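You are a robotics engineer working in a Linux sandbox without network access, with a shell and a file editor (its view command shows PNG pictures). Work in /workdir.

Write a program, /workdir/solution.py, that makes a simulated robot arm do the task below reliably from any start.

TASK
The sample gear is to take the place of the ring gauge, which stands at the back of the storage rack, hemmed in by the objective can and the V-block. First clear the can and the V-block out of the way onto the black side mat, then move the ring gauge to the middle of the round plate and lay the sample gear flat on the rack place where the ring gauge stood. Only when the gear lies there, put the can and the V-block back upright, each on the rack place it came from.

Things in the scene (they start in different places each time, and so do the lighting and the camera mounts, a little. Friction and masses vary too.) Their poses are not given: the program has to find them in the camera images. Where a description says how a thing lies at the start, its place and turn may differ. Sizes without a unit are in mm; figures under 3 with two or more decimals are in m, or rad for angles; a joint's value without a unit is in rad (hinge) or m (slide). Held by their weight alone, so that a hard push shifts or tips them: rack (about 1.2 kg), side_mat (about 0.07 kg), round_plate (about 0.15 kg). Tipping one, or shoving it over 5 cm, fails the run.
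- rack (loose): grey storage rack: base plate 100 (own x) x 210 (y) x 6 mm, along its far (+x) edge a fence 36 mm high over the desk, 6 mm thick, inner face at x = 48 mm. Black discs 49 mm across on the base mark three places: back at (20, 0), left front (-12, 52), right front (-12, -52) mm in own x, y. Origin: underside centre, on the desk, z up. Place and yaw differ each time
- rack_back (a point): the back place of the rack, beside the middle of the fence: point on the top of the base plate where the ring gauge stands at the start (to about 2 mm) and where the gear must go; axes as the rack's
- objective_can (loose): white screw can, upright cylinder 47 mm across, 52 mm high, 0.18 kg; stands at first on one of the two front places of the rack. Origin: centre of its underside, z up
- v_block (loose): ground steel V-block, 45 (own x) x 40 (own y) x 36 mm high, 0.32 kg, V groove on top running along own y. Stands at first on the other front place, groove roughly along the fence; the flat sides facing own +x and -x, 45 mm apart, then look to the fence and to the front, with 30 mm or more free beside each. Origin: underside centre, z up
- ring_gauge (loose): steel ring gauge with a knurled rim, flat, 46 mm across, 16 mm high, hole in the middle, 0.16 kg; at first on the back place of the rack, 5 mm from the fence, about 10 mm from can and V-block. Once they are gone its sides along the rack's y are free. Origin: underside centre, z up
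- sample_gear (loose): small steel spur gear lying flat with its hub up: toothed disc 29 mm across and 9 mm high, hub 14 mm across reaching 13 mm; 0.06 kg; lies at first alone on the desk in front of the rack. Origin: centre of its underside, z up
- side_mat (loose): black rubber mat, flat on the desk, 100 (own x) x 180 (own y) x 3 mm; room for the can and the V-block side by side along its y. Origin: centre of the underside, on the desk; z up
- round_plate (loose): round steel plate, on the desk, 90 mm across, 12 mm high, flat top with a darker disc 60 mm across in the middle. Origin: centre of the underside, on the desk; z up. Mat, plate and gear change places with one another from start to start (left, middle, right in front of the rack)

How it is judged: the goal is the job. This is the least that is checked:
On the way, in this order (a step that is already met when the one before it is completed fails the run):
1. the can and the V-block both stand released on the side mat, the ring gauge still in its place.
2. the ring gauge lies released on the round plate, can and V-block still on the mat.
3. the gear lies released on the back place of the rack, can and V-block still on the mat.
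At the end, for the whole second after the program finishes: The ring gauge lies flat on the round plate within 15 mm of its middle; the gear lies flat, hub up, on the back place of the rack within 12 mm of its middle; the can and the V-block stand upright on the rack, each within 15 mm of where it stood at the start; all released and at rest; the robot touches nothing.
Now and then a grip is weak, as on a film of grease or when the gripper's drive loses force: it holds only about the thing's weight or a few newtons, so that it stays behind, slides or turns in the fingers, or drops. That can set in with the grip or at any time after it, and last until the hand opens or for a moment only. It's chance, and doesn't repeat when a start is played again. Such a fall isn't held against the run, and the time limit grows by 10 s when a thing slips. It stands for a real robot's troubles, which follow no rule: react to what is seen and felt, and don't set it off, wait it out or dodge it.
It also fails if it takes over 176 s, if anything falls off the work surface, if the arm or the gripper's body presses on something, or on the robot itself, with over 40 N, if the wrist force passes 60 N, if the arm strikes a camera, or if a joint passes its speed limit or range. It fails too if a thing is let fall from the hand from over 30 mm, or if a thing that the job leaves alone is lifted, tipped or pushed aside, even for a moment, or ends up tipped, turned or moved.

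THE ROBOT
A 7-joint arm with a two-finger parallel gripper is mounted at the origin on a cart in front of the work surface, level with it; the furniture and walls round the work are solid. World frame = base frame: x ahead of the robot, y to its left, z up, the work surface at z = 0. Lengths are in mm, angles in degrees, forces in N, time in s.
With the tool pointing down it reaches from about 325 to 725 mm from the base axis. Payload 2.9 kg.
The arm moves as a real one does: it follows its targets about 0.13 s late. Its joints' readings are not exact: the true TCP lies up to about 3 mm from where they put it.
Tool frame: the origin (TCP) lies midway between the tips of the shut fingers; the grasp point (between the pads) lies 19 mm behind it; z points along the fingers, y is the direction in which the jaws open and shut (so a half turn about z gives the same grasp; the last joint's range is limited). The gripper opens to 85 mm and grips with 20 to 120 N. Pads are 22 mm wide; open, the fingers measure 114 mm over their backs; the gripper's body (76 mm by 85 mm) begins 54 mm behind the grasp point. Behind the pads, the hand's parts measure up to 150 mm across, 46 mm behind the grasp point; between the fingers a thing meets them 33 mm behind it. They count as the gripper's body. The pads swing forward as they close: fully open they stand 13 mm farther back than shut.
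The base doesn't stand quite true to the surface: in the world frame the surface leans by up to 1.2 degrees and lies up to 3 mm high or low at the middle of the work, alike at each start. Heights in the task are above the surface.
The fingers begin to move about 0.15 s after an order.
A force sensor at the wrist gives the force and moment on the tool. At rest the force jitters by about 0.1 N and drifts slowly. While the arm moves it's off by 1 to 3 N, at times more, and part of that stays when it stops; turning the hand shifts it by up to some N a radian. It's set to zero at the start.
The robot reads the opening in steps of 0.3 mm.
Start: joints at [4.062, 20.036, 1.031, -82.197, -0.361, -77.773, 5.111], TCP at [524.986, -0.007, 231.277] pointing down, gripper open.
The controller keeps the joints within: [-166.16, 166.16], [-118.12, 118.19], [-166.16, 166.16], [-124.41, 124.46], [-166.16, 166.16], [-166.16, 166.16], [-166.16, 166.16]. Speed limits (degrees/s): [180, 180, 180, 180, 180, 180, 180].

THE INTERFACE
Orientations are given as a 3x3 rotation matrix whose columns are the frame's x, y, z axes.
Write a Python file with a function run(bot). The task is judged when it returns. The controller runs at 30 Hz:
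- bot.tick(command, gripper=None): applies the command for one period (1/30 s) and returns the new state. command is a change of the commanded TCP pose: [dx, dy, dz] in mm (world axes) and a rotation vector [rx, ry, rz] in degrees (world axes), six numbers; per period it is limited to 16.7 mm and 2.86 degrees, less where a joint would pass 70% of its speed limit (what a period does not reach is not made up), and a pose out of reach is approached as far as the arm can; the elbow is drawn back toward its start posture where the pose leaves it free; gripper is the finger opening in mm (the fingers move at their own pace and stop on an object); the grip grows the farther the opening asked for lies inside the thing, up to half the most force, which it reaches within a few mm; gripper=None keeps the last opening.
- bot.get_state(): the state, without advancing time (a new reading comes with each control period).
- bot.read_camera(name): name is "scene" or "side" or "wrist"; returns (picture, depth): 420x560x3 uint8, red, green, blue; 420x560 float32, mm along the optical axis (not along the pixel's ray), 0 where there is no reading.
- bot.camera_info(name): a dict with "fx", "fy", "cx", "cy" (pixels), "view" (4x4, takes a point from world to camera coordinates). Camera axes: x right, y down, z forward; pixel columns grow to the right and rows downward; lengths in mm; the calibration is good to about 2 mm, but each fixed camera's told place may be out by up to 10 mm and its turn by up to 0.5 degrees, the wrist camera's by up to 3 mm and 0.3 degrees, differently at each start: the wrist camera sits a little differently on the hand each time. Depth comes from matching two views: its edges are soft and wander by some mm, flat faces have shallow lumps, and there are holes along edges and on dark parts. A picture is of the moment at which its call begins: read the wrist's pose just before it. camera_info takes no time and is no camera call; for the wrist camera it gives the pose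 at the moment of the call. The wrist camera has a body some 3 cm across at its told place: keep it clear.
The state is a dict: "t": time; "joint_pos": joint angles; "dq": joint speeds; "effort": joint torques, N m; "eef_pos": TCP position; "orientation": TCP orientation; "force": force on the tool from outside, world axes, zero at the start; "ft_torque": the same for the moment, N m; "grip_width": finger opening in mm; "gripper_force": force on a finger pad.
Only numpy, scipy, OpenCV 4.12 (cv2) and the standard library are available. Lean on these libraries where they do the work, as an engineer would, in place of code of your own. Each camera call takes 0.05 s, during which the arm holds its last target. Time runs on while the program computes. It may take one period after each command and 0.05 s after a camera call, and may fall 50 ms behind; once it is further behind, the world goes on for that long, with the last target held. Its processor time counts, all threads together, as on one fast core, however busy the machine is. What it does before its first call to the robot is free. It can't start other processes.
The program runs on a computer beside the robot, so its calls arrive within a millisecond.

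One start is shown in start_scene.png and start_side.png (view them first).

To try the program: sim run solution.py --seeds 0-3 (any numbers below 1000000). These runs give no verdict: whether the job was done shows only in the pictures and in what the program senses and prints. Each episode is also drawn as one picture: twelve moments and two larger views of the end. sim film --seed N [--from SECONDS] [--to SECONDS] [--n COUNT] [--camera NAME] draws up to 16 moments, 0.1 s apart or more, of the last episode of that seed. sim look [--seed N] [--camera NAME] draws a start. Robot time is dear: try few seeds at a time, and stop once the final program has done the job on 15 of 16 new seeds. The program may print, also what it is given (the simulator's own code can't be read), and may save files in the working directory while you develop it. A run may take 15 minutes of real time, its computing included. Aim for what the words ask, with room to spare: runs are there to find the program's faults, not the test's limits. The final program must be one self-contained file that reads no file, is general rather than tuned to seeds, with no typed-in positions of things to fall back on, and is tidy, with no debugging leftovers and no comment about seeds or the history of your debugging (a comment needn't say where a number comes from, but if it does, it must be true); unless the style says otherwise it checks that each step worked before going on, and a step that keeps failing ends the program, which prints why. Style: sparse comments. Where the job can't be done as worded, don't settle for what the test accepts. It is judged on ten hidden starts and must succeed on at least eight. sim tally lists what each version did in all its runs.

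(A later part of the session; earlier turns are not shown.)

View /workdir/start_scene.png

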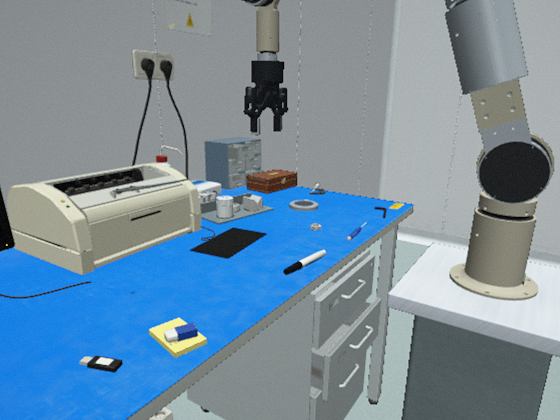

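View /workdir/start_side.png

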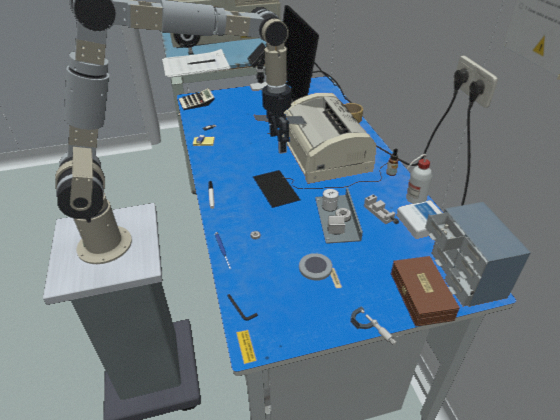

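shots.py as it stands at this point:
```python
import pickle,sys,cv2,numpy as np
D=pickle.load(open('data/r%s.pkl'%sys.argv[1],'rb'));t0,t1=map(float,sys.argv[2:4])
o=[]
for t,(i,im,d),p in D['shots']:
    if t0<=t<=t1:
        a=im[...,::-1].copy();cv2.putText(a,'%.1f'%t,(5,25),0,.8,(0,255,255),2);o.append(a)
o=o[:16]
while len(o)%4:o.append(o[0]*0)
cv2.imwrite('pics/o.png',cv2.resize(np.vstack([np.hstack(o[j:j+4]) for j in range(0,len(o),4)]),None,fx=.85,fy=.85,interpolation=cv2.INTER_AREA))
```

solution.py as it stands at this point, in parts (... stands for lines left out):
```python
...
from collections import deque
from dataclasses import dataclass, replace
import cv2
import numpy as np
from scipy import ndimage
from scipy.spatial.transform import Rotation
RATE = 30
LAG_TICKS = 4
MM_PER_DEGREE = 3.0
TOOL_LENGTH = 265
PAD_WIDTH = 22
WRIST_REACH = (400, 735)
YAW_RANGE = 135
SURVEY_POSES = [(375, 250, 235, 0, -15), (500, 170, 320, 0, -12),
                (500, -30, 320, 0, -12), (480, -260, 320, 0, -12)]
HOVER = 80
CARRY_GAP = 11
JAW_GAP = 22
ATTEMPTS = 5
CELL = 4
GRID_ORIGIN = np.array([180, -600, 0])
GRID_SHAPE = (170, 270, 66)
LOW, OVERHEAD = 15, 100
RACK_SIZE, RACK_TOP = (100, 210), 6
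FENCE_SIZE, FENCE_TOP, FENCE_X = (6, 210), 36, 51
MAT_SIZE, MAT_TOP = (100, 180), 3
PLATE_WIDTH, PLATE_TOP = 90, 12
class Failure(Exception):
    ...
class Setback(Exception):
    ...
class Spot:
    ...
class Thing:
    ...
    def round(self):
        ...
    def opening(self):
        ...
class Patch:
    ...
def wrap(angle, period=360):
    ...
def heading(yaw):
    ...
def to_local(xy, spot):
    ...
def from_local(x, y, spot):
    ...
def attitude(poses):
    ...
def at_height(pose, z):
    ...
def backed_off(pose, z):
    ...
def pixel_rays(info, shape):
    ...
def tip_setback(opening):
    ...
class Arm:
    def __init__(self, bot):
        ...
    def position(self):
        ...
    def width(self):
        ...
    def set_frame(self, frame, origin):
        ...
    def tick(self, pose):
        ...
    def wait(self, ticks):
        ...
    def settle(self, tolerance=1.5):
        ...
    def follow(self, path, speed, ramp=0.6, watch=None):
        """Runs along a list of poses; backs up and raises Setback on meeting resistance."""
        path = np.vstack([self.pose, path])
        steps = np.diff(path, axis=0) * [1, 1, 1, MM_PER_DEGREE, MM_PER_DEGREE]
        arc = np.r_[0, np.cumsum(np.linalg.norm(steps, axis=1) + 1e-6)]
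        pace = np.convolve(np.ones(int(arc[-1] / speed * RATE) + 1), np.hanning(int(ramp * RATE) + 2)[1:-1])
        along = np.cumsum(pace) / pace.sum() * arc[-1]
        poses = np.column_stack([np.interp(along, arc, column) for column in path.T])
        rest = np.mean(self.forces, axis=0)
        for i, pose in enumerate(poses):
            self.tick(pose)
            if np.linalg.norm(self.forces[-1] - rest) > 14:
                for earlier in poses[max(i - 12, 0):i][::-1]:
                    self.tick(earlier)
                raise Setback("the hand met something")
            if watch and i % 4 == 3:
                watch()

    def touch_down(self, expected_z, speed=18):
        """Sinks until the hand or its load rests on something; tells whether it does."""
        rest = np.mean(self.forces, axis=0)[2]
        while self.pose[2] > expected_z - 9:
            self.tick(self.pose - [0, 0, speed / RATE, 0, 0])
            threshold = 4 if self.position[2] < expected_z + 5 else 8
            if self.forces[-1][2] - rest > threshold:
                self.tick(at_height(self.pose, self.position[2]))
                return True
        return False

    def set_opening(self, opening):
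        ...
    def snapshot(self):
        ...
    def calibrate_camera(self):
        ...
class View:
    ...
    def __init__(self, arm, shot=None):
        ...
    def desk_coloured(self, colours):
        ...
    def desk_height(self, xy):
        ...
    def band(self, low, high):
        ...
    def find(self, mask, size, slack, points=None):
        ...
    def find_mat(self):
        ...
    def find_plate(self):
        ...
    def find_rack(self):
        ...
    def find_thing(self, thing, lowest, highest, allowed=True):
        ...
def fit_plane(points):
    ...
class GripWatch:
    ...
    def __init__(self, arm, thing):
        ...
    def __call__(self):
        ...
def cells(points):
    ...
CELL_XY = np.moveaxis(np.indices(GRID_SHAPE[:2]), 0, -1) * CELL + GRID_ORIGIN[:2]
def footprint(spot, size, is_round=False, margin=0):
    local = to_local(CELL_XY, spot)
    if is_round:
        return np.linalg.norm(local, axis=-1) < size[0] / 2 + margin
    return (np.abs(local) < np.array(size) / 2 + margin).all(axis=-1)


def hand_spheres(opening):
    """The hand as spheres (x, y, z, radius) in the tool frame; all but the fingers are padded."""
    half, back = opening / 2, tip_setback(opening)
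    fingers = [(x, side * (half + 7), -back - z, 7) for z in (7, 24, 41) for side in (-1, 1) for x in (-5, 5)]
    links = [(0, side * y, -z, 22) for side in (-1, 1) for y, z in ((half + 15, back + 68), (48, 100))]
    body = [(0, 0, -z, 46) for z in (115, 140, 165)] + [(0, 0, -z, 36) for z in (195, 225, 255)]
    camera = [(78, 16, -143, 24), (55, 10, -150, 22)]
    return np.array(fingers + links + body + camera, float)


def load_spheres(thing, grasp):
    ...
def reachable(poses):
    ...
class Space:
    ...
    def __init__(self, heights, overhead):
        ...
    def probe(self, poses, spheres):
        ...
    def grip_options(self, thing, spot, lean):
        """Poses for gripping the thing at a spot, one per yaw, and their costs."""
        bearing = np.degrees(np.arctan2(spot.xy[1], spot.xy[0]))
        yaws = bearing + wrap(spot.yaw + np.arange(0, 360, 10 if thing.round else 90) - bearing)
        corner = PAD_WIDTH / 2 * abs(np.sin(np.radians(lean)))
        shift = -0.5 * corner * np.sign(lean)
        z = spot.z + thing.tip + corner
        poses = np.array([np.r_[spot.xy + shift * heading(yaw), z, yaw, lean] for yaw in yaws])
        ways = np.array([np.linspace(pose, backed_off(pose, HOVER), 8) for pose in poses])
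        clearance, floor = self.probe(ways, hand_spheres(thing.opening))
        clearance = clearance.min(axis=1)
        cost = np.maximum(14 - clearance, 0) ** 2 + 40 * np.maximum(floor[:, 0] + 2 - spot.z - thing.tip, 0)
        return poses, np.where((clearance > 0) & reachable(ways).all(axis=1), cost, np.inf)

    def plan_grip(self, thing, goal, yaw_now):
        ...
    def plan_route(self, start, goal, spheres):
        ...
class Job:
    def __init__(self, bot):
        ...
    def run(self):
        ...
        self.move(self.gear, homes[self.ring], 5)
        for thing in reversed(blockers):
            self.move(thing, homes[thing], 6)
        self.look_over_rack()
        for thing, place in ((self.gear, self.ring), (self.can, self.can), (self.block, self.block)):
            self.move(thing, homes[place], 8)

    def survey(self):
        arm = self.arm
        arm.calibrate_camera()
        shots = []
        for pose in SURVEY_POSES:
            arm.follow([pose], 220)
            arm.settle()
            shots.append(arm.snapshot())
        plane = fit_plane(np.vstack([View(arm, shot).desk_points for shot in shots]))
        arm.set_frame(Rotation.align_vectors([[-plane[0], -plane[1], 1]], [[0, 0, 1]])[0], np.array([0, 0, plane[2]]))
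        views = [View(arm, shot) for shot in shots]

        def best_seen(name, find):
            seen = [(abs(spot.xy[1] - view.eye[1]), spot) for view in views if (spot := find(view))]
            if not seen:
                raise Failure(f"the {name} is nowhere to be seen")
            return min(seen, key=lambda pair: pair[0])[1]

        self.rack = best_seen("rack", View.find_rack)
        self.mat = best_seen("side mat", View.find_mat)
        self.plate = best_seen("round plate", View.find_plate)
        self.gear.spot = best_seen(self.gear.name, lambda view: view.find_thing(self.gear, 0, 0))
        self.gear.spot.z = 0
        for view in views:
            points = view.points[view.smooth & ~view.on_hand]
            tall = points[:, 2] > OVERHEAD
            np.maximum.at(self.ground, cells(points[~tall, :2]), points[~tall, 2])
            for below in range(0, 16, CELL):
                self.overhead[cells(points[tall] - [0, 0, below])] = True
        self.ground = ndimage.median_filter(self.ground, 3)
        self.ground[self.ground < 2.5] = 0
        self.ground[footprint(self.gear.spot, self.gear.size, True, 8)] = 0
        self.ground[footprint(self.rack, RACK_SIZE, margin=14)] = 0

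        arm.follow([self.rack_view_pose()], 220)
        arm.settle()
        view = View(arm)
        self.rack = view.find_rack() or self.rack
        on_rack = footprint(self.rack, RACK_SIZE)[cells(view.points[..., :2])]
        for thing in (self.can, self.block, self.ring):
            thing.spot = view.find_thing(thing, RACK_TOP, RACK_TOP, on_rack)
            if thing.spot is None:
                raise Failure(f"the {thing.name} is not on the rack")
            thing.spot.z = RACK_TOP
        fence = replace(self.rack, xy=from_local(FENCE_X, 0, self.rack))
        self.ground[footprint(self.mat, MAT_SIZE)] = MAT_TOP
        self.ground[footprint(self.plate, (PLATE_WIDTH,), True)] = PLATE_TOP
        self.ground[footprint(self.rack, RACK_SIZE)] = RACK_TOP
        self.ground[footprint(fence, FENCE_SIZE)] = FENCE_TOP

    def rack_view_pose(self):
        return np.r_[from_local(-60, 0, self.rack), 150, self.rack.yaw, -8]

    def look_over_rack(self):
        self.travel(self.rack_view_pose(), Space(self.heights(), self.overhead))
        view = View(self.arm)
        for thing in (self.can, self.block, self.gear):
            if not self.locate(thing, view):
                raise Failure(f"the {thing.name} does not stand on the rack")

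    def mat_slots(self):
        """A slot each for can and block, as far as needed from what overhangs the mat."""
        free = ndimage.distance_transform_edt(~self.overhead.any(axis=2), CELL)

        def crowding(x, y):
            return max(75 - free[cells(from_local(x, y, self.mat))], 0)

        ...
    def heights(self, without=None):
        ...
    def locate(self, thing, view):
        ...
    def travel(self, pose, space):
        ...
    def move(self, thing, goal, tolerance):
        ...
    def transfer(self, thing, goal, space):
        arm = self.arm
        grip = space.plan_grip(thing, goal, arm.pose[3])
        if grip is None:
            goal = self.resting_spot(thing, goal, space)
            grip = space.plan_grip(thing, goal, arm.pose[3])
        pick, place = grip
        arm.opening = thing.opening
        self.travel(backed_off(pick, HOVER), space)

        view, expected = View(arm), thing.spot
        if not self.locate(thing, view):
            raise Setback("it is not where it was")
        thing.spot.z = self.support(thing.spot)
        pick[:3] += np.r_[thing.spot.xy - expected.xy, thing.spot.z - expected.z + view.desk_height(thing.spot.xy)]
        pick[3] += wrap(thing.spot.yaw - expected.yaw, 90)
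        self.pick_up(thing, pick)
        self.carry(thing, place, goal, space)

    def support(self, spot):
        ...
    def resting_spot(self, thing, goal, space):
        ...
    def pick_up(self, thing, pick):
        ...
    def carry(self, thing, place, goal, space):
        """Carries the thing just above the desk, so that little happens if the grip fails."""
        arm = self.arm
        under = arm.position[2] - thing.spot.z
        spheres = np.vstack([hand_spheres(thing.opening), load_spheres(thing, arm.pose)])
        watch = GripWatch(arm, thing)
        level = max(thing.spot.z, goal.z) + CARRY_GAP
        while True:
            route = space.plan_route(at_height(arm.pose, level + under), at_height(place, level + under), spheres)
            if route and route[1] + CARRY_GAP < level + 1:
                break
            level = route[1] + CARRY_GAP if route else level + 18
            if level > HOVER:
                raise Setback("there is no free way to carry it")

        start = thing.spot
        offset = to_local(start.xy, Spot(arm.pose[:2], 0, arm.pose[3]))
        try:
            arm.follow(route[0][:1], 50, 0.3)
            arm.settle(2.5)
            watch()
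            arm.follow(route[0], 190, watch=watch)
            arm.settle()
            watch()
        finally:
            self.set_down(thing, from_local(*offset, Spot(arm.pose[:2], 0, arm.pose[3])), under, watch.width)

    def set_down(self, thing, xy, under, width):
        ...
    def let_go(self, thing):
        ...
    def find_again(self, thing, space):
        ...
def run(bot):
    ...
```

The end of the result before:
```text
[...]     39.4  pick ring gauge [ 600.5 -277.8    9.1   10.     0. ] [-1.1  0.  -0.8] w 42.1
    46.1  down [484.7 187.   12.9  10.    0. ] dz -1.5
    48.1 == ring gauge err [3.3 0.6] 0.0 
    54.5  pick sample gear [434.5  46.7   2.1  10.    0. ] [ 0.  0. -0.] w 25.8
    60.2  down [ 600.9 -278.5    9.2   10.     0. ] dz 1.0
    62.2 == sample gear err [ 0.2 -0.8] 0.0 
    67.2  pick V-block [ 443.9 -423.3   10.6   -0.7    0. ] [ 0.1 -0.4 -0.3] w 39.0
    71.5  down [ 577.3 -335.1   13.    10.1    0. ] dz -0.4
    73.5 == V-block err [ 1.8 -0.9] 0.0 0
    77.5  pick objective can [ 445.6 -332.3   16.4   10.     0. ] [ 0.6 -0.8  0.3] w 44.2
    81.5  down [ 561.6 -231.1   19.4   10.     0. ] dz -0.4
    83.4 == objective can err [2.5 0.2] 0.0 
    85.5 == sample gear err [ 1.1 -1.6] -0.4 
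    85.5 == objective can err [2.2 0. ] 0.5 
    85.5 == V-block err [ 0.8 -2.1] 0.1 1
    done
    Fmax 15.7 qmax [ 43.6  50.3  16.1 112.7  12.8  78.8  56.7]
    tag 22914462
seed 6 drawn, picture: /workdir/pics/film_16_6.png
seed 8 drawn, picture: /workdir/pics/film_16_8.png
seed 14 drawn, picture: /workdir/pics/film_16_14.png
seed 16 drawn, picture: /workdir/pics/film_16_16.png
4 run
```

```bash
cd /workdir; python3 shots.py 22868014 37 66; cp pics/o.png pics/z.png; cat > off.py <<'E'
import pickle,sys,cv2,numpy as np,solution as S,types
np.set_printoptions(precision=1,suppress=True,linewidth=200)
def load(tag):
    D=pickle.load(open('data/r%s.pkl'%tag,'rb'));arm=types.SimpleNamespace(frame=D['frame'],origin=D['origin']);return D,arm
E
python3 - <<'E'
from off import *
D,arm=load(22793364);o=[]
for t,s,p in D['shots']:
    v=S.View(arm,s);m=v.band(26,41);p=v.find(m,S.FENCE_SIZE,400);print(p and p.size)
    a=s[1][...,::-1].copy();a[m]=(0,0,255);o.append(a)
cv2.imwrite('pics/o.png',np.vstack([np.hstack(o[:2]),np.hstack(o[2:])]))
E
```

View /workdir/pics/o.png

View /workdir/pics/z.png

```text
[39.5  5.3]
[72.3  6.3]
[83.3 19.1]
[139.5   4.7]
```

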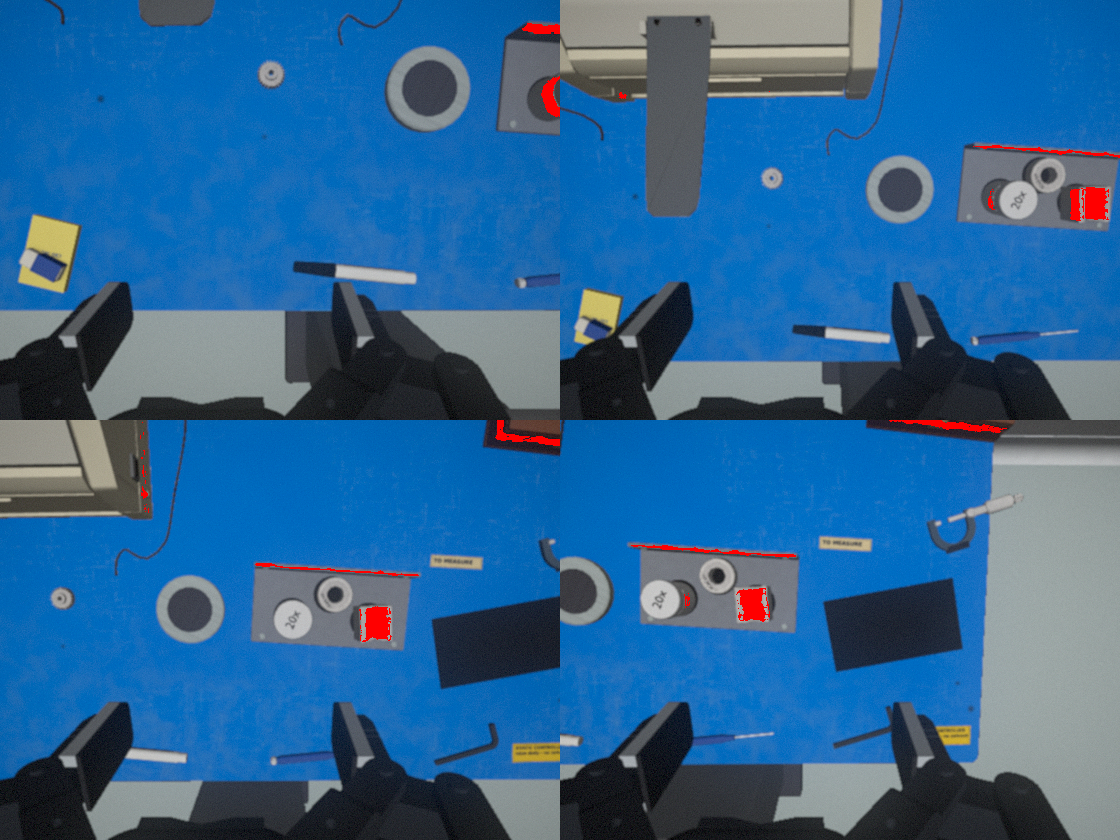

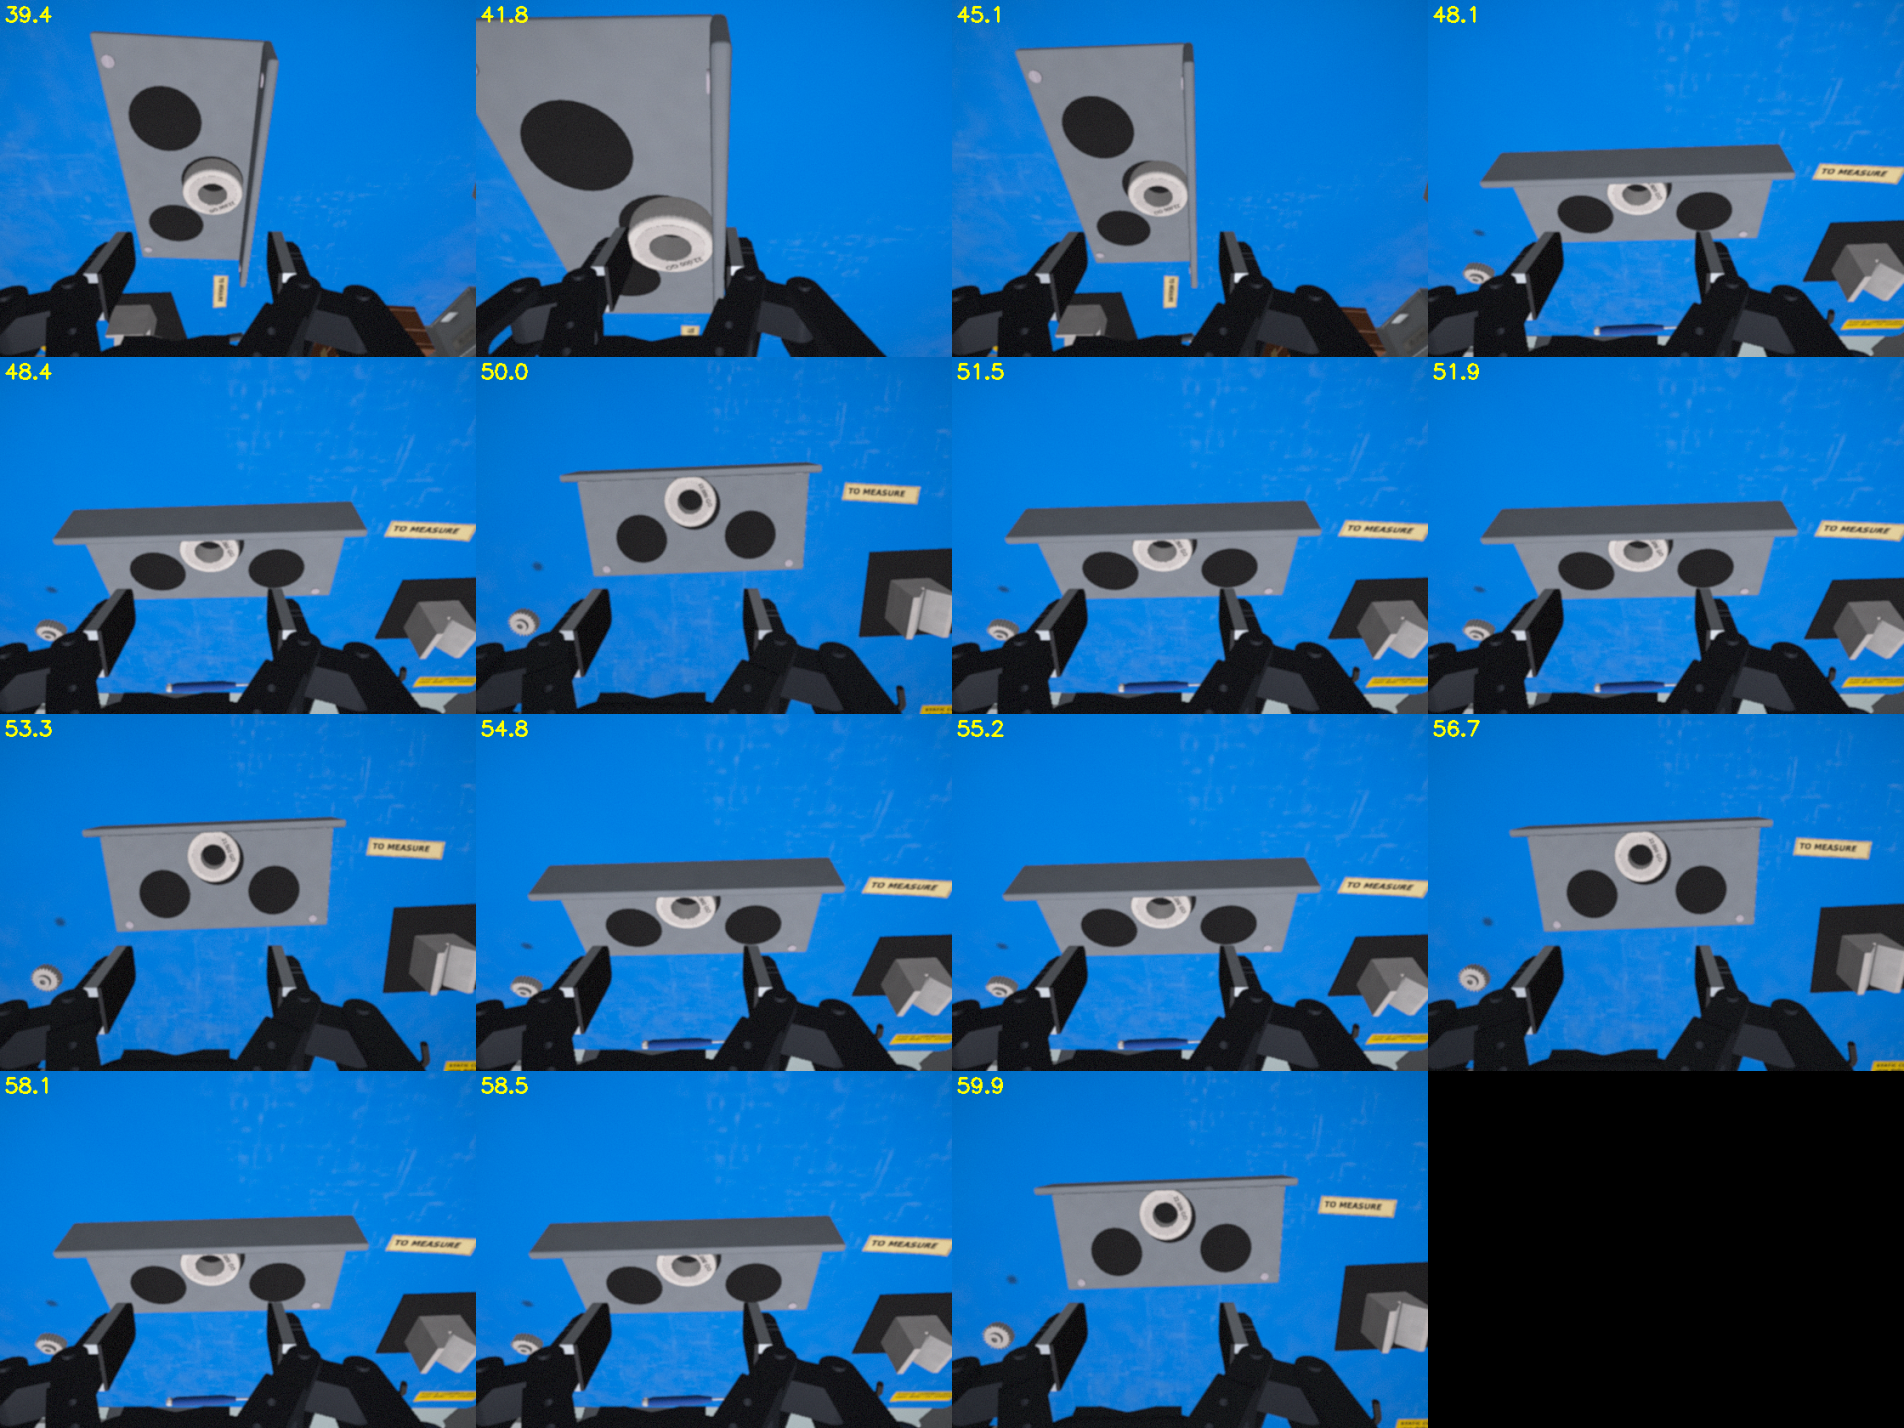

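```bash
cd /workdir; python3 - <<'E'
s=open('solution.py').read()
def rep(a,b):
    global s
    assert s.count(a)==1,(a,s.count(a)); s=s.replace(a,b)
a=s.index("    def survey(self):");b=s.index("    def rack_view_pose")
s=s[:a]+'''    def survey(self):
        arm = self.arm
        arm.calibrate_camera()
        shots = []
        for pose in SURVEY_POSES:
            arm.follow([pose], 220)
            arm.settle()
            shots.append(arm.snapshot())
        plane = fit_plane(np.vstack([View(arm, shot).desk_points for shot in shots]))
        arm.set_frame(Rotation.align_vectors([[-plane[0], -plane[1], 1]], [[0, 0, 1]])[0], np.array([0, 0, plane[2]]))
        views = [View(arm, shot) for shot in shots]

        def best_seen(name, find, *args):
            seen = [(abs(spot.xy[1] - view.eye[1]), spot) for view in views if (spot := find(view, *args))]
            if not seen:
                raise Failure(f"the {name} is nowhere to be seen")
            return min(seen, key=lambda pair: pair[0])[1]

        self.mat = best_seen("side mat", View.find_mat)
        self.plate = best_seen("round plate", View.find_plate)
        self.gear.spot = replace(best_seen(self.gear.name, View.find_thing, self.gear, 0, 0), z=0)
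        front = [best_seen(thing.name, View.find_thing, thing, RACK_TOP, RACK_TOP).xy for thing in (self.can, self.block)]
        self.rack = Spot(np.mean(front, axis=0), RACK_TOP)
        self.survey_rack()
        self.draw_map(views)

    def survey_rack(self):
        for _ in range(3):
            self.arm.follow([self.rack_view_pose()], 220)
            self.arm.settle()
            view = View(self.arm)
            rack = view.find_rack()
            if rack is None:
                self.rack.xy -= [15, 0]
                continue
            self.rack = rack
            on_rack = footprint(rack, RACK_SIZE)[cells(view.points[..., :2])]
            spots = {thing: view.find_thing(thing, RACK_TOP, RACK_TOP, on_rack) for thing in (self.can, self.block, self.ring)}
            if all(spots.values()):
                for thing, spot in spots.items():
                    thing.spot = replace(spot, z=RACK_TOP)
                return
        raise Failure("the rack with can, V-block and ring gauge can't be made out")

    def draw_map(self, views):
        """Maps all that stays put: heights on the desk, and voxels for what is high above it."""
        for view in views:
            points = view.points[view.smooth & ~view.on_hand]
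            tall = points[:, 2] > OVERHEAD
            np.maximum.at(self.ground, cells(points[~tall, :2]), points[~tall, 2])
            for below in range(0, 16, CELL):
                self.overhead[cells(points[tall] - [0, 0, below])] = True
        self.ground = ndimage.median_filter(self.ground, 3)
        self.ground[self.ground < 2.5] = 0
        self.ground[footprint(self.gear.spot, self.gear.size, True, 8)] = 0
        self.ground[footprint(self.rack, RACK_SIZE, margin=14)] = 0
        self.ground[footprint(self.mat, MAT_SIZE)] = MAT_TOP
        self.ground[footprint(self.plate, (PLATE_WIDTH,), True)] = PLATE_TOP
        self.ground[footprint(self.rack, RACK_SIZE)] = RACK_TOP
        self.ground[footprint(replace(self.rack, xy=from_local(FENCE_X, 0, self.rack)), FENCE_SIZE)] = FENCE_TOP

'''+s[b:]
rep('''def hand_spheres(opening):
    """The hand as spheres (x, y, z, radius) in the tool frame; all but the fingers are padded."""
    half, back = opening / 2, tip_setback(opening)
    fingers = [(x, side * (half + 7), -back - z, 7) for z in (7, 24, 41) for side in (-1, 1) for x in (-5, 5)]
''','''def hand_spheres(*openings):
    """The hand as spheres (x, y, z, radius) in the tool frame; all but the fingers are padded."""
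    fingers = [(x, side * (opening / 2 + 7), -tip_setback(opening) - z, 7)
               for opening in openings for z in (7, 24, 41) for side in (-1, 1) for x in (-5, 5)]
    half, back = max(openings) / 2, tip_setback(max(openings))
''')
rep("self.probe(ways, hand_spheres(thing.opening))","self.probe(ways, hand_spheres(thing.opening, min(thing.size)))")
rep("(clearance > 0) & reach","(clearance > 2) & reach")
rep("[hand_spheres(thing.opening), load_","[hand_spheres(thing.opening, min(thing.size)), load_")
rep('''        if not self.locate(thing, view):
            raise Setback("it is not where it was")
''','''        self.locate(thing, view)
''')
open('solution.py','w').write(s)
E
sim run dev.py --seeds 6,16,10,11
```

```text
seed 6: ran (62.26 s, 1.71 s of it while the program computed)
  peaks (forces smoothed over 0.04 s; joint_speed as a share of its limit): {'wrist_N': 24.92, 'joint_speed': 0.41}
  printed:
    12.2 rack [ 572.5 -115.2] -3 mat [ 490.4 -383.7] 3 plate [511.  327.1] gear [455.2  62.5] cam [ 1.8 -0.4  0. ] local [-13.1 -50.5] [-10.6  50.5] [21.7  0.6] 2
    16.1  pick objective can [ 558.4 -164.9   17.1   20.     0. ] [-0.8 -0.5  0.1] w 44.5
    21.2  down [ 492.6 -428.6   14.5   22.8    0. ] dz 0.3
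    23.1 == objective can err [ 0.7 -0.6] 0.0 
    29.4  pick V-block [565.9 -64.5  10.8  89.8   0. ] [ 0.7 -0.1  0.7] w 43.5
    35.0  down [ 488.2 -338.7    8.8   92.8    0. ] dz 0.3
    37.0 == V-block err [ 0.  -0.4] 0.0 0
    43.5  pick ring gauge [ 589.5 -114.7   11.1    0.    22. ] [ 0.4 -0.2  1.3] w 41.1
    52.0  down [510.6 325.1  17.7  80.   22. ] dz -0.8
    54.0 == ring gauge err [0.7 4.3] 0.0 
    sample gear: the hand met something
    stopped: the hand met something
    Fmax 26.0 qmax [ 46.7  59.8  16.5 108.3  20.8 101.7 123. ]
    tag 23082195
seed 16: ran (92.5 s, 2.85 s of it while the program computed)
  peaks (forces smoothed over 0.04 s; joint_speed as a share of its limit): {'wrist_N': 14.48, 'joint_speed': 0.38}
  printed:
    12.2 rack [ 530.7 -125. ] -4 mat [ 483.7 -361.7] 10 plate [526.8  62.5] gear [542.3 233.3] cam [3.6 1.3 0. ] local [-13.1  52.9] [-13.3 -52.4] [20.3 -1.8] 6
    17.5  pick V-block [ 515.5 -174.4   11.4  -87.5    0. ] [-0.4 -0.3 -0.4] w 43.5
    22.7  down [ 491.6 -406.     8.2  -79.8    0. ] dz 0.1
    24.7 == V-block err [-0.9 -1.5] 0.0 0
    29.5  pick objective can [521.3 -70.3  17.3 -70.    0. ] [-1.  -0.6 -0. ] w 45.2
    34.9  down [ 475.7 -317.4   14.4  -69.8    0. ] dz 0.1
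    36.8 == objective can err [-1.8 -1. ] 0.0 
    42.2  pick ring gauge [ 551.4 -127.7    7.5  -10.     0. ] [ 0.6 -0.2  0.9] w 42.1
    47.0  down [526.8  62.5  14.3 -10.    0. ] dz -0.2
    48.9 == ring gauge err [ 1.2 -1.2] 0.0 
    56.0  pick sample gear [544.  233.5   1.9  20.  -22. ] [ 0.8  0.3 -0. ] w 25.4
    63.4  down [ 552.9 -128.2    8.    -0.   -22. ] dz -0.0
    65.5 == sample gear err [ 2.3 -2.4] 0.0 
    71.0  pick V-block [ 490.6 -408.2    8.3    9.9    0. ] [-0.7  0.1 -0.7] w 39.0
    75.9  down [ 514.  -176.4   10.5    2.2    0. ] dz -0.2
    77.9 == V-block err [ 1.5 -1. ] 0.0 0
    82.4  pick objective can [ 474.8 -318.7   14.4    0.     0. ] [-0.4 -0.3 -0. ] w 44.5
    87.7  down [521.2 -71.4  17.3  -0.    0. ] dz -0.1
    89.6 == objective can err [ 2.1 -1.1] 0.0 
    91.2 == sample gear err [ 3.4 -2.4] -0.6 
    91.2 == objective can err [ 1.2 -1.8] 0.2 
    91.2 == V-block err [-0.3 -1.8] -0.2 0
    done
    Fmax 16.7 qmax [ 43.6  48.4  12.9 110.9  14.2  78.8  71.2]
    tag 23142017
seed 10: ran (92.8 s, 2.62 s of it while the program computed)
  peaks (forces smoothed over 0.04 s; joint_speed as a share of its limit): {'wrist_N': 19.01, 'joint_speed': 0.56}
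  printed:
    12.0 rack [ 564.3 -206.7] -8 mat [432.5 -32.4] -6 plate [528.2 255.4] gear [ 397.5 -427.6] cam [3.8 2.5 0. ] local [-11.3  53.6] [-11.1 -51.9] [20.1 -1.6] 6
    16.1  pick objective can [ 560.5 -151.3   17.   -30.     0. ] [-0.3 -0.6 -0.1] w 45.2
    20.6  down [437.5  12.4  13.4 -26.4   0. ] dz -0.5
    22.6 == objective can err [ 0.6 -1. ] 0.0 
    28.7  pick V-block [ 547.5 -255.3   11.2  -92.2    0. ] [ 0.3 -0.4  1.9] w 43.5
    34.2  down [427.5 -77.1   9.6 -96.4   0. ] dz -0.6
    36.2 == V-block err [-0.4 -0. ] 0.0 1
    42.2  pick ring gauge [ 587.3 -211.1   13.   -10.   -32. ] [ 1.1 -0.4  0.6] w 41.4
    48.9  down [530.7 256.8  18.7  30.  -32. ] dz -1.0
    50.9 == ring gauge err [1.1 0.2] 0.0 
    60.5  pick sample gear [ 398.7 -427.7    1.8  -10.     0. ] [-0.8  0.2  0.1] w 26.1
    65.5  down [ 584.  -211.1    7.4  -10.     0. ] dz -0.6
    67.5 == sample gear err [0.1 0.8] 0.0 
    72.0  pick V-block [427.1 -77.7   7.8  -5.6   0. ] [-0.4  0.  -0.2] w 39.0
    76.5  down [ 545.8 -256.5   11.1   -2.3    0. ] dz 0.5
    78.5 == V-block err [ 1.7 -0.8] 0.0 0
    83.3  pick objective can [438.5  11.4  13.6  -0.    0. ] [-0.9  0.3 -0.2] w 44.9
    87.9  down [ 560.8 -152.    16.9    0.     0. ] dz 0.4
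    89.8 == objective can err [ 1.4 -2.2] 0.0 
    91.5 == sample gear err [ 1.3 -0.5] -0.7 
    91.5 == objective can err [ 0.4 -2.5] 0.0 
    91.5 == V-block err [ 0.6 -1.2] -0.2 0
    done
    Fmax 21.0 qmax [ 43.9  44.1  19.9 122.   19.   78.8  88.7]
    tag 23136287
seed 11: ran (110.17 s, 3.89 s of it while the program computed)
  peaks (forces smoothed over 0.04 s; joint_speed as a share of its limit): {'wrist_N': 14.02, 'joint_speed': 0.4}
  printed:
    12.0 rack [ 508.4 -215.1] -11 mat [465.3 323.8] 11 plate [441.4  82.1] gear [ 444.7 -431.2] cam [4.5 0.1 0. ] local [-3.3 61.7] [-10.6 -54.1] [18.7  1.9] 5
    16.8  pick objective can [ 516.9 -152.    17.   -50.     0. ] [ 0.1 -0.4  0.3] w 45.6
    24.2  down [443.2 365.4  14.7 -59.3   0. ] dz 0.4
    26.1 == objective can err [-0.6 -0.9] 0.0 
    33.2  pick V-block [ 487.9 -265.2   15.1  -97.7  -22. ] [-0.4 -0.9  0.1] w 43.5
    41.1  down [460.3 275.   12.6 -79.3 -22. ] dz 0.3
    43.1 == V-block err [-0.8 -0.1] 0.0 1
    49.9  pick ring gauge [ 527.4 -216.5    7.   -10.     0. ] [-1.1 -0.3 -0.1] w 42.8
    55.3  down [441.4  82.1  12.9 -10.    0. ] dz 0.0
    57.3 == ring gauge err [ 3.2 -1.5] 0.0 
    65.7  pick sample gear [ 446.2 -430.7    0.9  -10.     0. ] [-0.9 -0.2 -0.5] w 26.1
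    70.5  down [ 527.1 -216.8    6.7  -10.     0. ] dz 0.3
    72.5 == sample gear err [ 1.5 -2.2] 0.0 
    79.0  pick V-block [459.2 274.5  12.4 -79.1 -22. ] [ 0.2  0.6 -0.3] w 43.5
    87.9  down [ 487.1 -268.1   14.8  -96.3  -22. ] dz -0.4
    89.9 == V-block err [-1.  -2.1] 0.0 -1
    96.9  pick objective can [442.8 364.5  14.3 -60.    0. ] [1.  0.7 0.9] w 45.6
    104.7  down [ 517.3 -153.9   17.8  -50.     0. ] dz -0.5
    106.5 == objective can err [-0.5 -0.9] 0.0 
    108.9 == sample gear err [ 2.2 -3.2] -0.6 
    108.9 == objective can err [-0.5 -2.4] 0.2 
    108.9 == V-block err [-2.4 -3.8] -0.1 1
    done
    Fmax 16.4 qmax [ 53.4  45.6  20.6 117.9  20.3  78.8 136.4]
    tag 23202075
seed 6 drawn, picture: /workdir/pics/film_20_6.png
seed 10 drawn, picture: /workdir/pics/film_20_10.png
seed 11 drawn, picture: /workdir/pics/film_20_11.png
seed 16 drawn, picture: /workdir/pics/film_20_16.png
4 run
```

```bash
cd /workdir; python3 - <<'E'
from off import *
D,arm=load(23082195);L=D['log']
print(L[L[:,0]>52][::4,[0,1,2,3,4,5,6,7,8,9,10,11,12]])
o=D['overhead'];ii=np.argwhere(o)*4+S.GRID_ORIGIN;m=ii[ii[:,0]<560];print(m.min(0),m.max(0))
E
sim film --seed 6 --from 50 --to 62 --n 12 --camera side
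```

```text
[[ 52.  510.6 325.1  14.   80.   22.  510.5 325.5  17.7  -1.7   0.3   3.8  41.1]
 [ 52.1 510.6 325.1  17.7  80.   22.  510.5 325.5  17.7  -2.    0.    4.1  41.1]
 [ 52.3 510.6 325.1  17.7  80.   22.  510.3 325.5  17.7  -0.6   0.4  -0.   51.9]
 [ 52.4 510.6 325.1  17.7  80.   22.  510.4 325.5  18.   -1.   -0.   -0.2  67.9]
 [ 52.5 510.6 325.1  17.7  80.   22.  510.3 325.4  17.9  -0.9  -0.1   0.   67.9]
 [ 52.7 510.7 325.5  18.6  80.   22.  510.2 325.5  18.   -1.   -0.1   0.   67.9]
 [ 52.8 511.  327.3  23.2  80.   22.  510.9 326.6  19.   -0.9  -0.   -0.3  67.9]
 [ 52.9 511.7 331.1  32.9  80.   22.  510.9 328.3  23.2  -1.4   0.1  -0.5  67.9]
 [ 53.1 512.6 336.2  45.6  80.   22.  511.  331.6  31.2  -0.8  -0.5  -0.2  67.9]
 [ 53.2 513.5 341.4  58.6  80.   22.  512.1 335.6  43.3  -0.5  -0.9  -0.2  67.9]
 [ 53.3 514.3 346.   70.2  80.   22.  513.9 340.6  58.3  -1.   -0.6   0.1  67.9]
 [ 53.5 514.8 348.9  77.5  80.   22.  514.4 346.   70.3  -0.9   0.3   0.4  67.9]
 [ 53.6 515.  349.8  79.8  80.   22.  514.7 349.   77.4  -1.3   0.2   0.8  67.9]
 [ 53.7 515.  349.9  80.   80.   22.  514.3 350.6  79.6  -1.1  -0.5  -0.1  67.9]
 [ 53.9 515.  349.9  80.   80.   22.  513.7 351.8  80.   -1.2  -0.1  -0.3  67.9]
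 [ 54.4 514.9 349.9  80.   80.   22.  515.  350.3  81.6  -1.1   0.2  -0.1  67.9]
 [ 54.5 513.  349.8  80.   80.   22.  515.  350.2  81.7  -0.8   0.3  -0.2  66.5]
 [ 54.6 502.8 349.6  80.   79.9  22.  512.7 350.1  80.7  -0.9   0.    0.3  51.2]
 [ 54.8 481.2 348.   80.   79.5  21.9 502.2 346.9  78.8  -0.6  -0.2   0.   51.2]
 [ 54.9 453.7 342.8  80.   78.   21.5 481.9 343.3  79.3  -0.9   0.6   0.1  51.2]
 [ 55.  427.6 332.8  80.   75.3  20.7 452.5 341.9  79.6  -1.1  -0.6   0.2  51.2]
 [ 55.2 406.5 317.6  80.   71.   19.5 426.  333.2  79.9  -0.8  -1.2  -0.4  51.2]
 [ 55.3 392.2 298.4  80.   65.7  18.1 405.8 317.7  80.2  -1.1   0.5   0.1  51.2]
 [ 55.4 384.4 277.1  80.   59.7  16.4 391.4 299.4  80.5  -1.5   0.4   0.   51.2]
 [ 55.6 381.7 255.   80.   53.6  14.7 384.  278.2  80.7  -1.8   0.5  -0.4  51.2]
 [ 55.7 382.8 232.9  80.   47.4  13.  381.8 256.1  80.8  -1.5   1.3   0.3  51.2]
 [ 55.8 386.5 211.   80.   41.3  11.4 383.2 234.   80.9  -0.2   1.5   0.4  51.2]
 [ 56.  392.3 189.3  80.   35.3   9.7 387.2 211.6  80.8  -0.7   1.3   0.5  51.2]
 [ 56.1 399.8 167.8  80.   29.3   8.1 393.2 188.7  80.6  -0.8   0.1   0.3  51.2]
 [ 56.2 408.5 146.7  80.   23.4   6.4 400.8 166.6  80.5  -0.2   0.6   0.1  51.2]
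 [ 56.4 418.4 125.8  80.   17.6   4.8 409.6 145.1  80.4  -0.6   0.7   0.4  51.2]
 [ 56.5 429.2 105.2  80.   11.9   3.3 419.5 124.1  80.3  -0.5   0.6   0.7  51.2]
 [ 56.6 440.5  85.6  80.    6.4   1.8 430.4 103.6  80.3  -0.2   0.3   0.   51.2]
 [ 56.8 449.8  70.7  80.    2.3   0.6 441.1  84.4  81.3   0.6   0.3   0.4  51.2]
 [ 56.9 454.3  63.8  80.    0.4   0.1 448.3  68.6  81.2  -0.3   0.2   0.2  51.2]
 [ 57.  455.2  62.5  80.    0.    0.  452.4  60.3  80.5  -0.3   0.6  -0.2  51.2]
 [ 57.2 455.2  62.5  80.    0.    0.  454.   61.3  80.2  -0.5   0.2   0.1  51.2]
 [ 57.3 455.2  62.5  80.    0.    0.  454.6  63.8  79.6  -0.3   0.3   0.   51.2]
 [ 57.5 455.5  62.5  80.    0.    0.  455.6  64.5  78.9  -0.2   0.3  -0.   51.2]
 [ 57.6 458.3  62.6  79.6   0.    0.  456.5  63.6  79.4  -0.4   0.2   0.1  51.2]
 [ 57.8 458.3  62.6  71.    0.    0.  457.9  63.   78.8  -0.6   0.1   0.   51.2]
 [ 57.9 458.3  62.6  59.4   0.    0.  461.1  63.4  73.3   0.1  -0.    0.2  51.2]
 [ 58.  458.3  62.6  47.6   0.    0.  460.   62.8  60.7  -0.5   0.    0.1  51.2]
 [ 58.2 458.3  62.6  35.8   0.    0.  459.3  62.3  47.9  -0.1   0.6   0.2  51.2]
 [ 58.3 458.3  62.6  24.    0.    0.  459.   61.9  35.5   0.    0.2  -0.2  51.2]
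 [ 58.4 458.3  62.6  13.4   0.    0.  458.7  62.1  23.5  -0.2   0.4   0.   51.2]
 [ 58.6 458.3  62.6   7.5   0.    0.  458.4  62.3  13.4  -0.2   0.3   0.   51.2]
 [ 58.7 458.3  62.6   6.3   0.    0.  458.3  62.6   8.   -0.6  -0.3   0.1  51.2]
 [ 58.8 458.3  62.6   6.2   0.    0.  458.2  63.3   6.6  -0.3   0.2   0.2  51.2]
 [ 59.  458.3  62.6   5.6   0.    0.  458.1  63.2   6.   -0.5   0.1  -0.1  51.2]
 [ 59.1 458.3  62.6   3.2   0.    0.  458.3  62.9   5.3   0.    0.    0.2  51.2]
 [ 59.2 458.3  62.6   0.8   0.    0.  458.5  62.9   3.7  -0.    0.4  -0.2  51.2]
 [ 59.4 458.3  62.6  -1.6   0.    0.  458.5  62.8   1.2  -0.4   0.3   0.3  51.2]
 [ 59.5 458.3  62.6  -4.    0.    0.  458.4  62.7  -1.4  -0.3   0.2   0.3  51.2]
 [ 59.6 458.3  62.6  -6.4   0.    0.  458.4  62.6  -3.9  -0.1   0.4   0.1  51.2]
 [ 59.8 458.3  62.6  -8.8   0.    0.  458.4  62.6  -6.2  -0.1   0.2   0.1  51.2]
 [ 59.9 458.3  62.6  -6.9   0.    0.  458.5  62.6  -7.   -1.3   0.7  15.5  51.2]
 [ 60.  458.3  62.6  -6.4   0.    0.  458.5  62.6  -7.1  -3.1   1.   19.4  51.2]
 [ 60.2 458.3  62.6  -6.9   0.    0.  458.5  62.6  -7.1  -4.2   0.9  23.4  51.2]
 [ 60.3 458.3  62.6  -6.9   0.    0.  458.5  62.6  -7.1  -5.7   0.7  24.   51.2]
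 [ 60.4 458.3  62.6  -6.9   0.    0.  458.5  62.6  -7.1  -4.5   1.   23.7  51.2]
 [ 60.6 458.3  62.6  -6.    0.    0.  458.5  62.6  -7.1  -4.    0.9  22.   51.2]
 [ 60.7 458.3  62.6  -0.9   0.    0.  458.6  62.6  -6.9  -0.    0.9   5.4  51.2]
 [ 60.8 458.3  62.6  -6.    0.    0.  457.8  62.3  -6.1   0.2   0.1   0.5  51.2]
 [ 61.  458.3  62.6  -6.9   0.    0.  456.9  62.2  -6.8  -0.2   0.3   1.4  51.2]]
[512 272 152] [556 320 180]
picture: /workdir/pics/part_0_6.png
```

```bash
cd /workdir; python3 - <<'E'
s=open('solution.py').read()
def rep(a,b):
    global s
    assert s.count(a)==1,(a,s.count(a)); s=s.replace(a,b)
rep('''        rest = np.mean(self.forces, axis=0)
        for i, pose in enumerate(poses):
            self.tick(pose)
            if np.linalg.norm(self.forces[-1] - rest) > 14:
''','''        least = np.inf
        for i, pose in enumerate(poses):
            self.tick(pose)
            force = np.linalg.norm(self.forces[-1])
            least = min(least, force)
            if force > least + 13:
''')
rep("expected_z - 9:","expected_z - 12:")
rep("self.tick(at_height(self.pose, self.position[2]))","self.tick(at_height(self.pose, self.position[2] + 0.5))")
open('solution.py','w').write(s)
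E
cat > scan.py <<'E'
from off import *
import glob,os
for f in sorted(glob.glob('data/r*.pkl'),key=os.path.getmtime)[-int(sys.argv[1]):]:
    L=pickle.load(open(f,'rb'))['log'];g=L[:,13]>25
    from scipy import ndimage as N
    lab,n=N.label(N.binary_closing(g,np.ones(60)))
    print(f,[(round(L[lab==k,0][0]),int(L[lab==k,13][3:-2].min()),round(np.ptp(L[lab==k,12][3:-2]),1)) for k in range(1,n+1) if (lab==k).sum()>8])
E
python3 scan.py 20 | sed 's/np.float64//g'; sim run dev.py --seeds 6,30-34 | grep -v -e pick -e down
```

```text
data/r22466798.pkl [(15, 64, (0.0)), (28, 61, (0.0)), (39, 60, (0.0)), (53, 58, (0.0)), (61, 58, (0.0)), (76, 58, (0.0)), (84, 53, (0.0))]
data/r22515987.pkl []
data/r22674913.pkl [(14, 61, (0.0)), (25, 63, (0.0)), (36, 60, (0.0)), (51, 58, (0.0)), (65, 61, (0.0)), (75, 60, (0.0))]
data/r22684261.pkl [(15, 62, (0.0)), (27, 61, (0.0)), (39, 60, (0.0)), (68, 61, (0.0)), (78, 59, (0.0))]
data/r22708694.pkl [(15, 63, (0.0)), (29, 61, (0.0)), (44, 60, (0.0)), (59, 58, (0.0)), (73, 63, (0.0)), (89, 60, (0.0))]
data/r22793364.pkl []
data/r22868014.pkl [(16, 61, (0.0)), (29, 63, (0.0)), (42, 60, (0.7))]
data/r22914462.pkl [(17, 63, (0.0)), (28, 60, (0.0)), (39, 60, (0.0)), (54, 58, (0.0)), (67, 61, (0.0)), (77, 61, (0.0))]
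data/r22930093.pkl [(16, 60, (0.0)), (28, 64, (0.0)), (42, 59, (0.0)), (58, 58, (0.0)), (70, 61, (0.0)), (82, 60, (0.0))]
data/r23082195.pkl [(16, 61, (0.0)), (29, 63, (0.0)), (43, 60, (0.0))]
data/r23136287.pkl [(16, 60, (0.0)), (29, 63, (0.0)), (42, 60, (0.0)), (60, 58, (0.3)), (72, 62, (0.0)), (83, 60, (0.0))]
data/r23142017.pkl [(17, 62, (0.0)), (29, 60, (0.0)), (42, 60, (0.0)), (56, 58, (0.3)), (71, 63, (0.0)), (82, 61, (0.0))]
data/r23202075.pkl [(17, 60, (0.0)), (33, 63, (0.0)), (50, 60, (0.0)), (66, 59, (0.0)), (79, 61, (0.0)), (97, 61, (0.3))]
seed 6: ran (99.67 s, 3.07 s of it while the program computed)
  peaks (forces smoothed over 0.04 s; joint_speed as a share of its limit): {'wrist_N': 18.4, 'joint_speed': 0.41}
  printed:
    12.2 rack [ 572.2 -115.1] -3 mat [ 490.4 -383.7] 3 plate [511.  327.1] gear [455.2  62.5] cam [ 1.8 -0.4  0. ] local [-12.7 -51.1] [-10.2  50.5] [21.9  0.3] 4
    23.4 == objective can err [-0.1 -0.9] 0.0 
    37.2 == V-block err [-0.2  0.1] 0.0 -1
    54.2 == ring gauge err [0.6 5.2] 0.0 
    69.2 == sample gear err [-0.1 -1.6] 0.0 
    82.6 == V-block err [ 0.4 -0.7] 0.0 0
    95.7 == objective can err [ 0.5 -0.3] 0.0 
    98.4 == sample gear err [ 0.4 -2.2] -0.6 
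    98.4 == objective can err [-1.7 -0.1] 0.0 
    98.4 == V-block err [-1.  -2.1] -0.3 0
    done
    Fmax 19.8 qmax [ 46.7  59.8  16.6 108.3  20.8 101.7 123. ]
    tag 23427235
seed 30: ran (88.13 s, 2.43 s of it while the program computed)
  peaks (forces smoothed over 0.04 s; joint_speed as a share of its limit): {'wrist_N': 17.71, 'joint_speed': 0.43}
  printed:
    12.0 rack [ 580.1 -253.4] 2 mat [ 435.5 -197.3] -8 plate [502.8  59.7] gear [545.9 244.1] cam [4.  0.7 0. ] local [ -4.4 -61.6] [-11.7  52.9] [20.6  2.1] 3
    23.3 == V-block err [-0.4  0.4] 0.0 -1
    35.4 == objective can err [-0.   0.5] 0.0 
    49.0 == ring gauge err [ 1.2 -0.2] 0.0 
    64.6 == sample gear err [ 3.5 -3.3] 0.0 
    75.0 == V-block err [ 1.4 -1.8] 0.0 0
    85.1 == objective can err [ 0.5 -0.8] 0.0 
    86.8 == sample gear err [ 3.8 -3.5] -0.5 
    86.8 == objective can err [-0.1 -1.4] 0.3 
    86.8 == V-block err [ 0.8 -1.6] -0.1 -2
    done
    Fmax 19.0 qmax [ 43.6  48.   23.  109.7  15.7  78.7 116.1]
    tag 23416501
seed 31: ran (95.26 s, 2.92 s of it while the program computed)
  peaks (forces smoothed over 0.04 s; joint_speed as a share of its limit): {'wrist_N': 14.68, 'joint_speed': 0.43}
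  printed:
    12.2 rack [ 670.3 -188.1] -1 mat [543.8  81.7] 9 plate [528.9 -73.7] gear [ 505.5 -271.1] cam [ 0.4 -1.3  0. ] local [-9.2 52.1] [-10.5 -53. ] [20.4 -1.7] -5
    23.5 == objective can err [-0.2 -1.2] 0.0 
    38.6 == V-block err [0.7 0.7] 0.0 0
    51.3 == ring gauge err [ 0.5 -2. ] 0.0 
    64.7 == sample gear err [ 1.7 -1.6] 0.0 
    78.0 == V-block err [0.1 0.2] 0.0 -1
    90.6 == objective can err [ 0.  -0.4] 0.0 
    94.0 == sample gear err [ 0.8 -2.6] -0.7 
    94.0 == objective can err [-0.2 -3.3] 0.0 
    94.0 == V-block err [-1.3 -2.5] -0.4 0
    done
    Fmax 15.7 qmax [ 43.6  56.   21.6 108.3  13.6  78.8 136.8]
    tag 23416171
seed 32: ran (92.02 s, 2.82 s of it while the program computed)
  peaks (forces smoothed over 0.04 s; joint_speed as a share of its limit): {'wrist_N': 16.6, 'joint_speed': 0.31}
  printed:
    12.1 rack [ 609.1 -205.6] -5 mat [472.1  36.6] 2 plate [506.2 235.1] gear [ 511.6 -341.1] cam [2.1 1.3 0. ] local [-11.7 -50.7] [-10.4  53.4] [19.8  2.4] 1
    23.9 == V-block err [1.9 0.4] 0.0 1
    37.3 == objective can err [ 2.1 -0.5] 0.0 
    50.7 == ring gauge err [1.9 0.3] 0.0 
    65.8 == sample gear err [ 1.9 -0.2] 0.0 
    77.9 == V-block err [ 1.8 -1.2] 0.0 0
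    89.1 == objective can err [ 1.9 -1.1] 0.0 
    90.7 == sample gear err [ 2.8 -1.1] -0.6 
    90.7 == objective can err [ 0.4 -1.3] 0.4 
    90.7 == V-block err [ 2.4 -1.9] 0.0 1
    done
    Fmax 17.8 qmax [ 43.6  48.8  16.  108.3  12.8  78.9  94.1]
    tag 23436238
seed 33: ran (95.62 s, 2.65 s of it while the program computed)
  peaks (forces smoothed over 0.04 s; joint_speed as a share of its limit): {'wrist_N': 15.1, 'joint_speed': 0.31}
  printed:
    12.3 rack [679.8 -93.7] -6 mat [487.   76.8] -3 plate [405.7 298.5] gear [ 466.  -295.2] cam [-0.5  0.4  0. ] local [-12.5  53.4] [-13.1 -52.5] [19.6  0.5] 3
    23.1 == objective can err [ 0.1 -0.2] 0.0 
    36.4 == V-block err [0.3 0.4] 0.0 -2
    53.7 == ring gauge err [ 1.2 -1.4] 0.0 
    69.6 == sample gear err [0.8 0.1] 0.0 
    81.0 == V-block err [ 1.9 -1.1] 0.0 0
    92.6 == objective can err [ 1.4 -0.5] 0.0 
    94.3 == sample gear err [ 1.9 -1.7] -0.5 
    94.3 == objective can err [ 1.5 -1.7] 0.2 
    94.3 == V-block err [ 1.  -1.3] -0.2 -1
    done
    Fmax 15.7 qmax [ 43.6  54.2  17.2 112.1  12.8  78.8  99.5]
    tag 23616666
seed 34: ran (93.49 s, 2.88 s of it while the program computed)
  peaks (forces smoothed over 0.04 s; joint_speed as a share of its limit): {'wrist_N': 17.31, 'joint_speed': 0.37}
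  printed:
    12.5 rack [523.3 -27.2] 3 mat [ 570.2 -278.5] -9 plate [439.3 304.3] gear [427.1 -43.8] cam [3.8 2.1 0. ] local [ -8.7 -53.7] [-11.   52.9] [20.3  1.9] 7
    23.4 == objective can err [ 0.9 -1.9] 0.0 
    37.3 == V-block err [ 0.7 -0.4] 0.0 1
    50.2 == ring gauge err [ 0.2 -1.5] 0.0 
    63.6 == sample gear err [ 0.3 -0.5] 0.0 
    77.3 == V-block err [2.8 0.2] 0.0 -1
    90.1 == objective can err [ 1.5 -0.7] 0.0 
    92.2 == sample gear err [ 2.2 -1. ] -0.8 
    92.2 == objective can err [-0.  -1.6] 0.2 
    92.2 == V-block err [ 1.6 -0.6] -0.2 1
    done
    Fmax 18.5 qmax [ 43.6  47.4  14.4 113.3  12.8  78.7 100. ]
    tag 23595363
seed 6 drawn, picture: /workdir/pics/film_26_6.png
seed 30 drawn, picture: /workdir/pics/film_26_30.png
seed 31 drawn, picture: /workdir/pics/film_26_31.png
seed 32 drawn, picture: /workdir/pics/film_26_32.png
seed 33 drawn, picture: /workdir/pics/film_26_33.png
seed 34 drawn, picture: /workdir/pics/film_26_34.png
6 run
```

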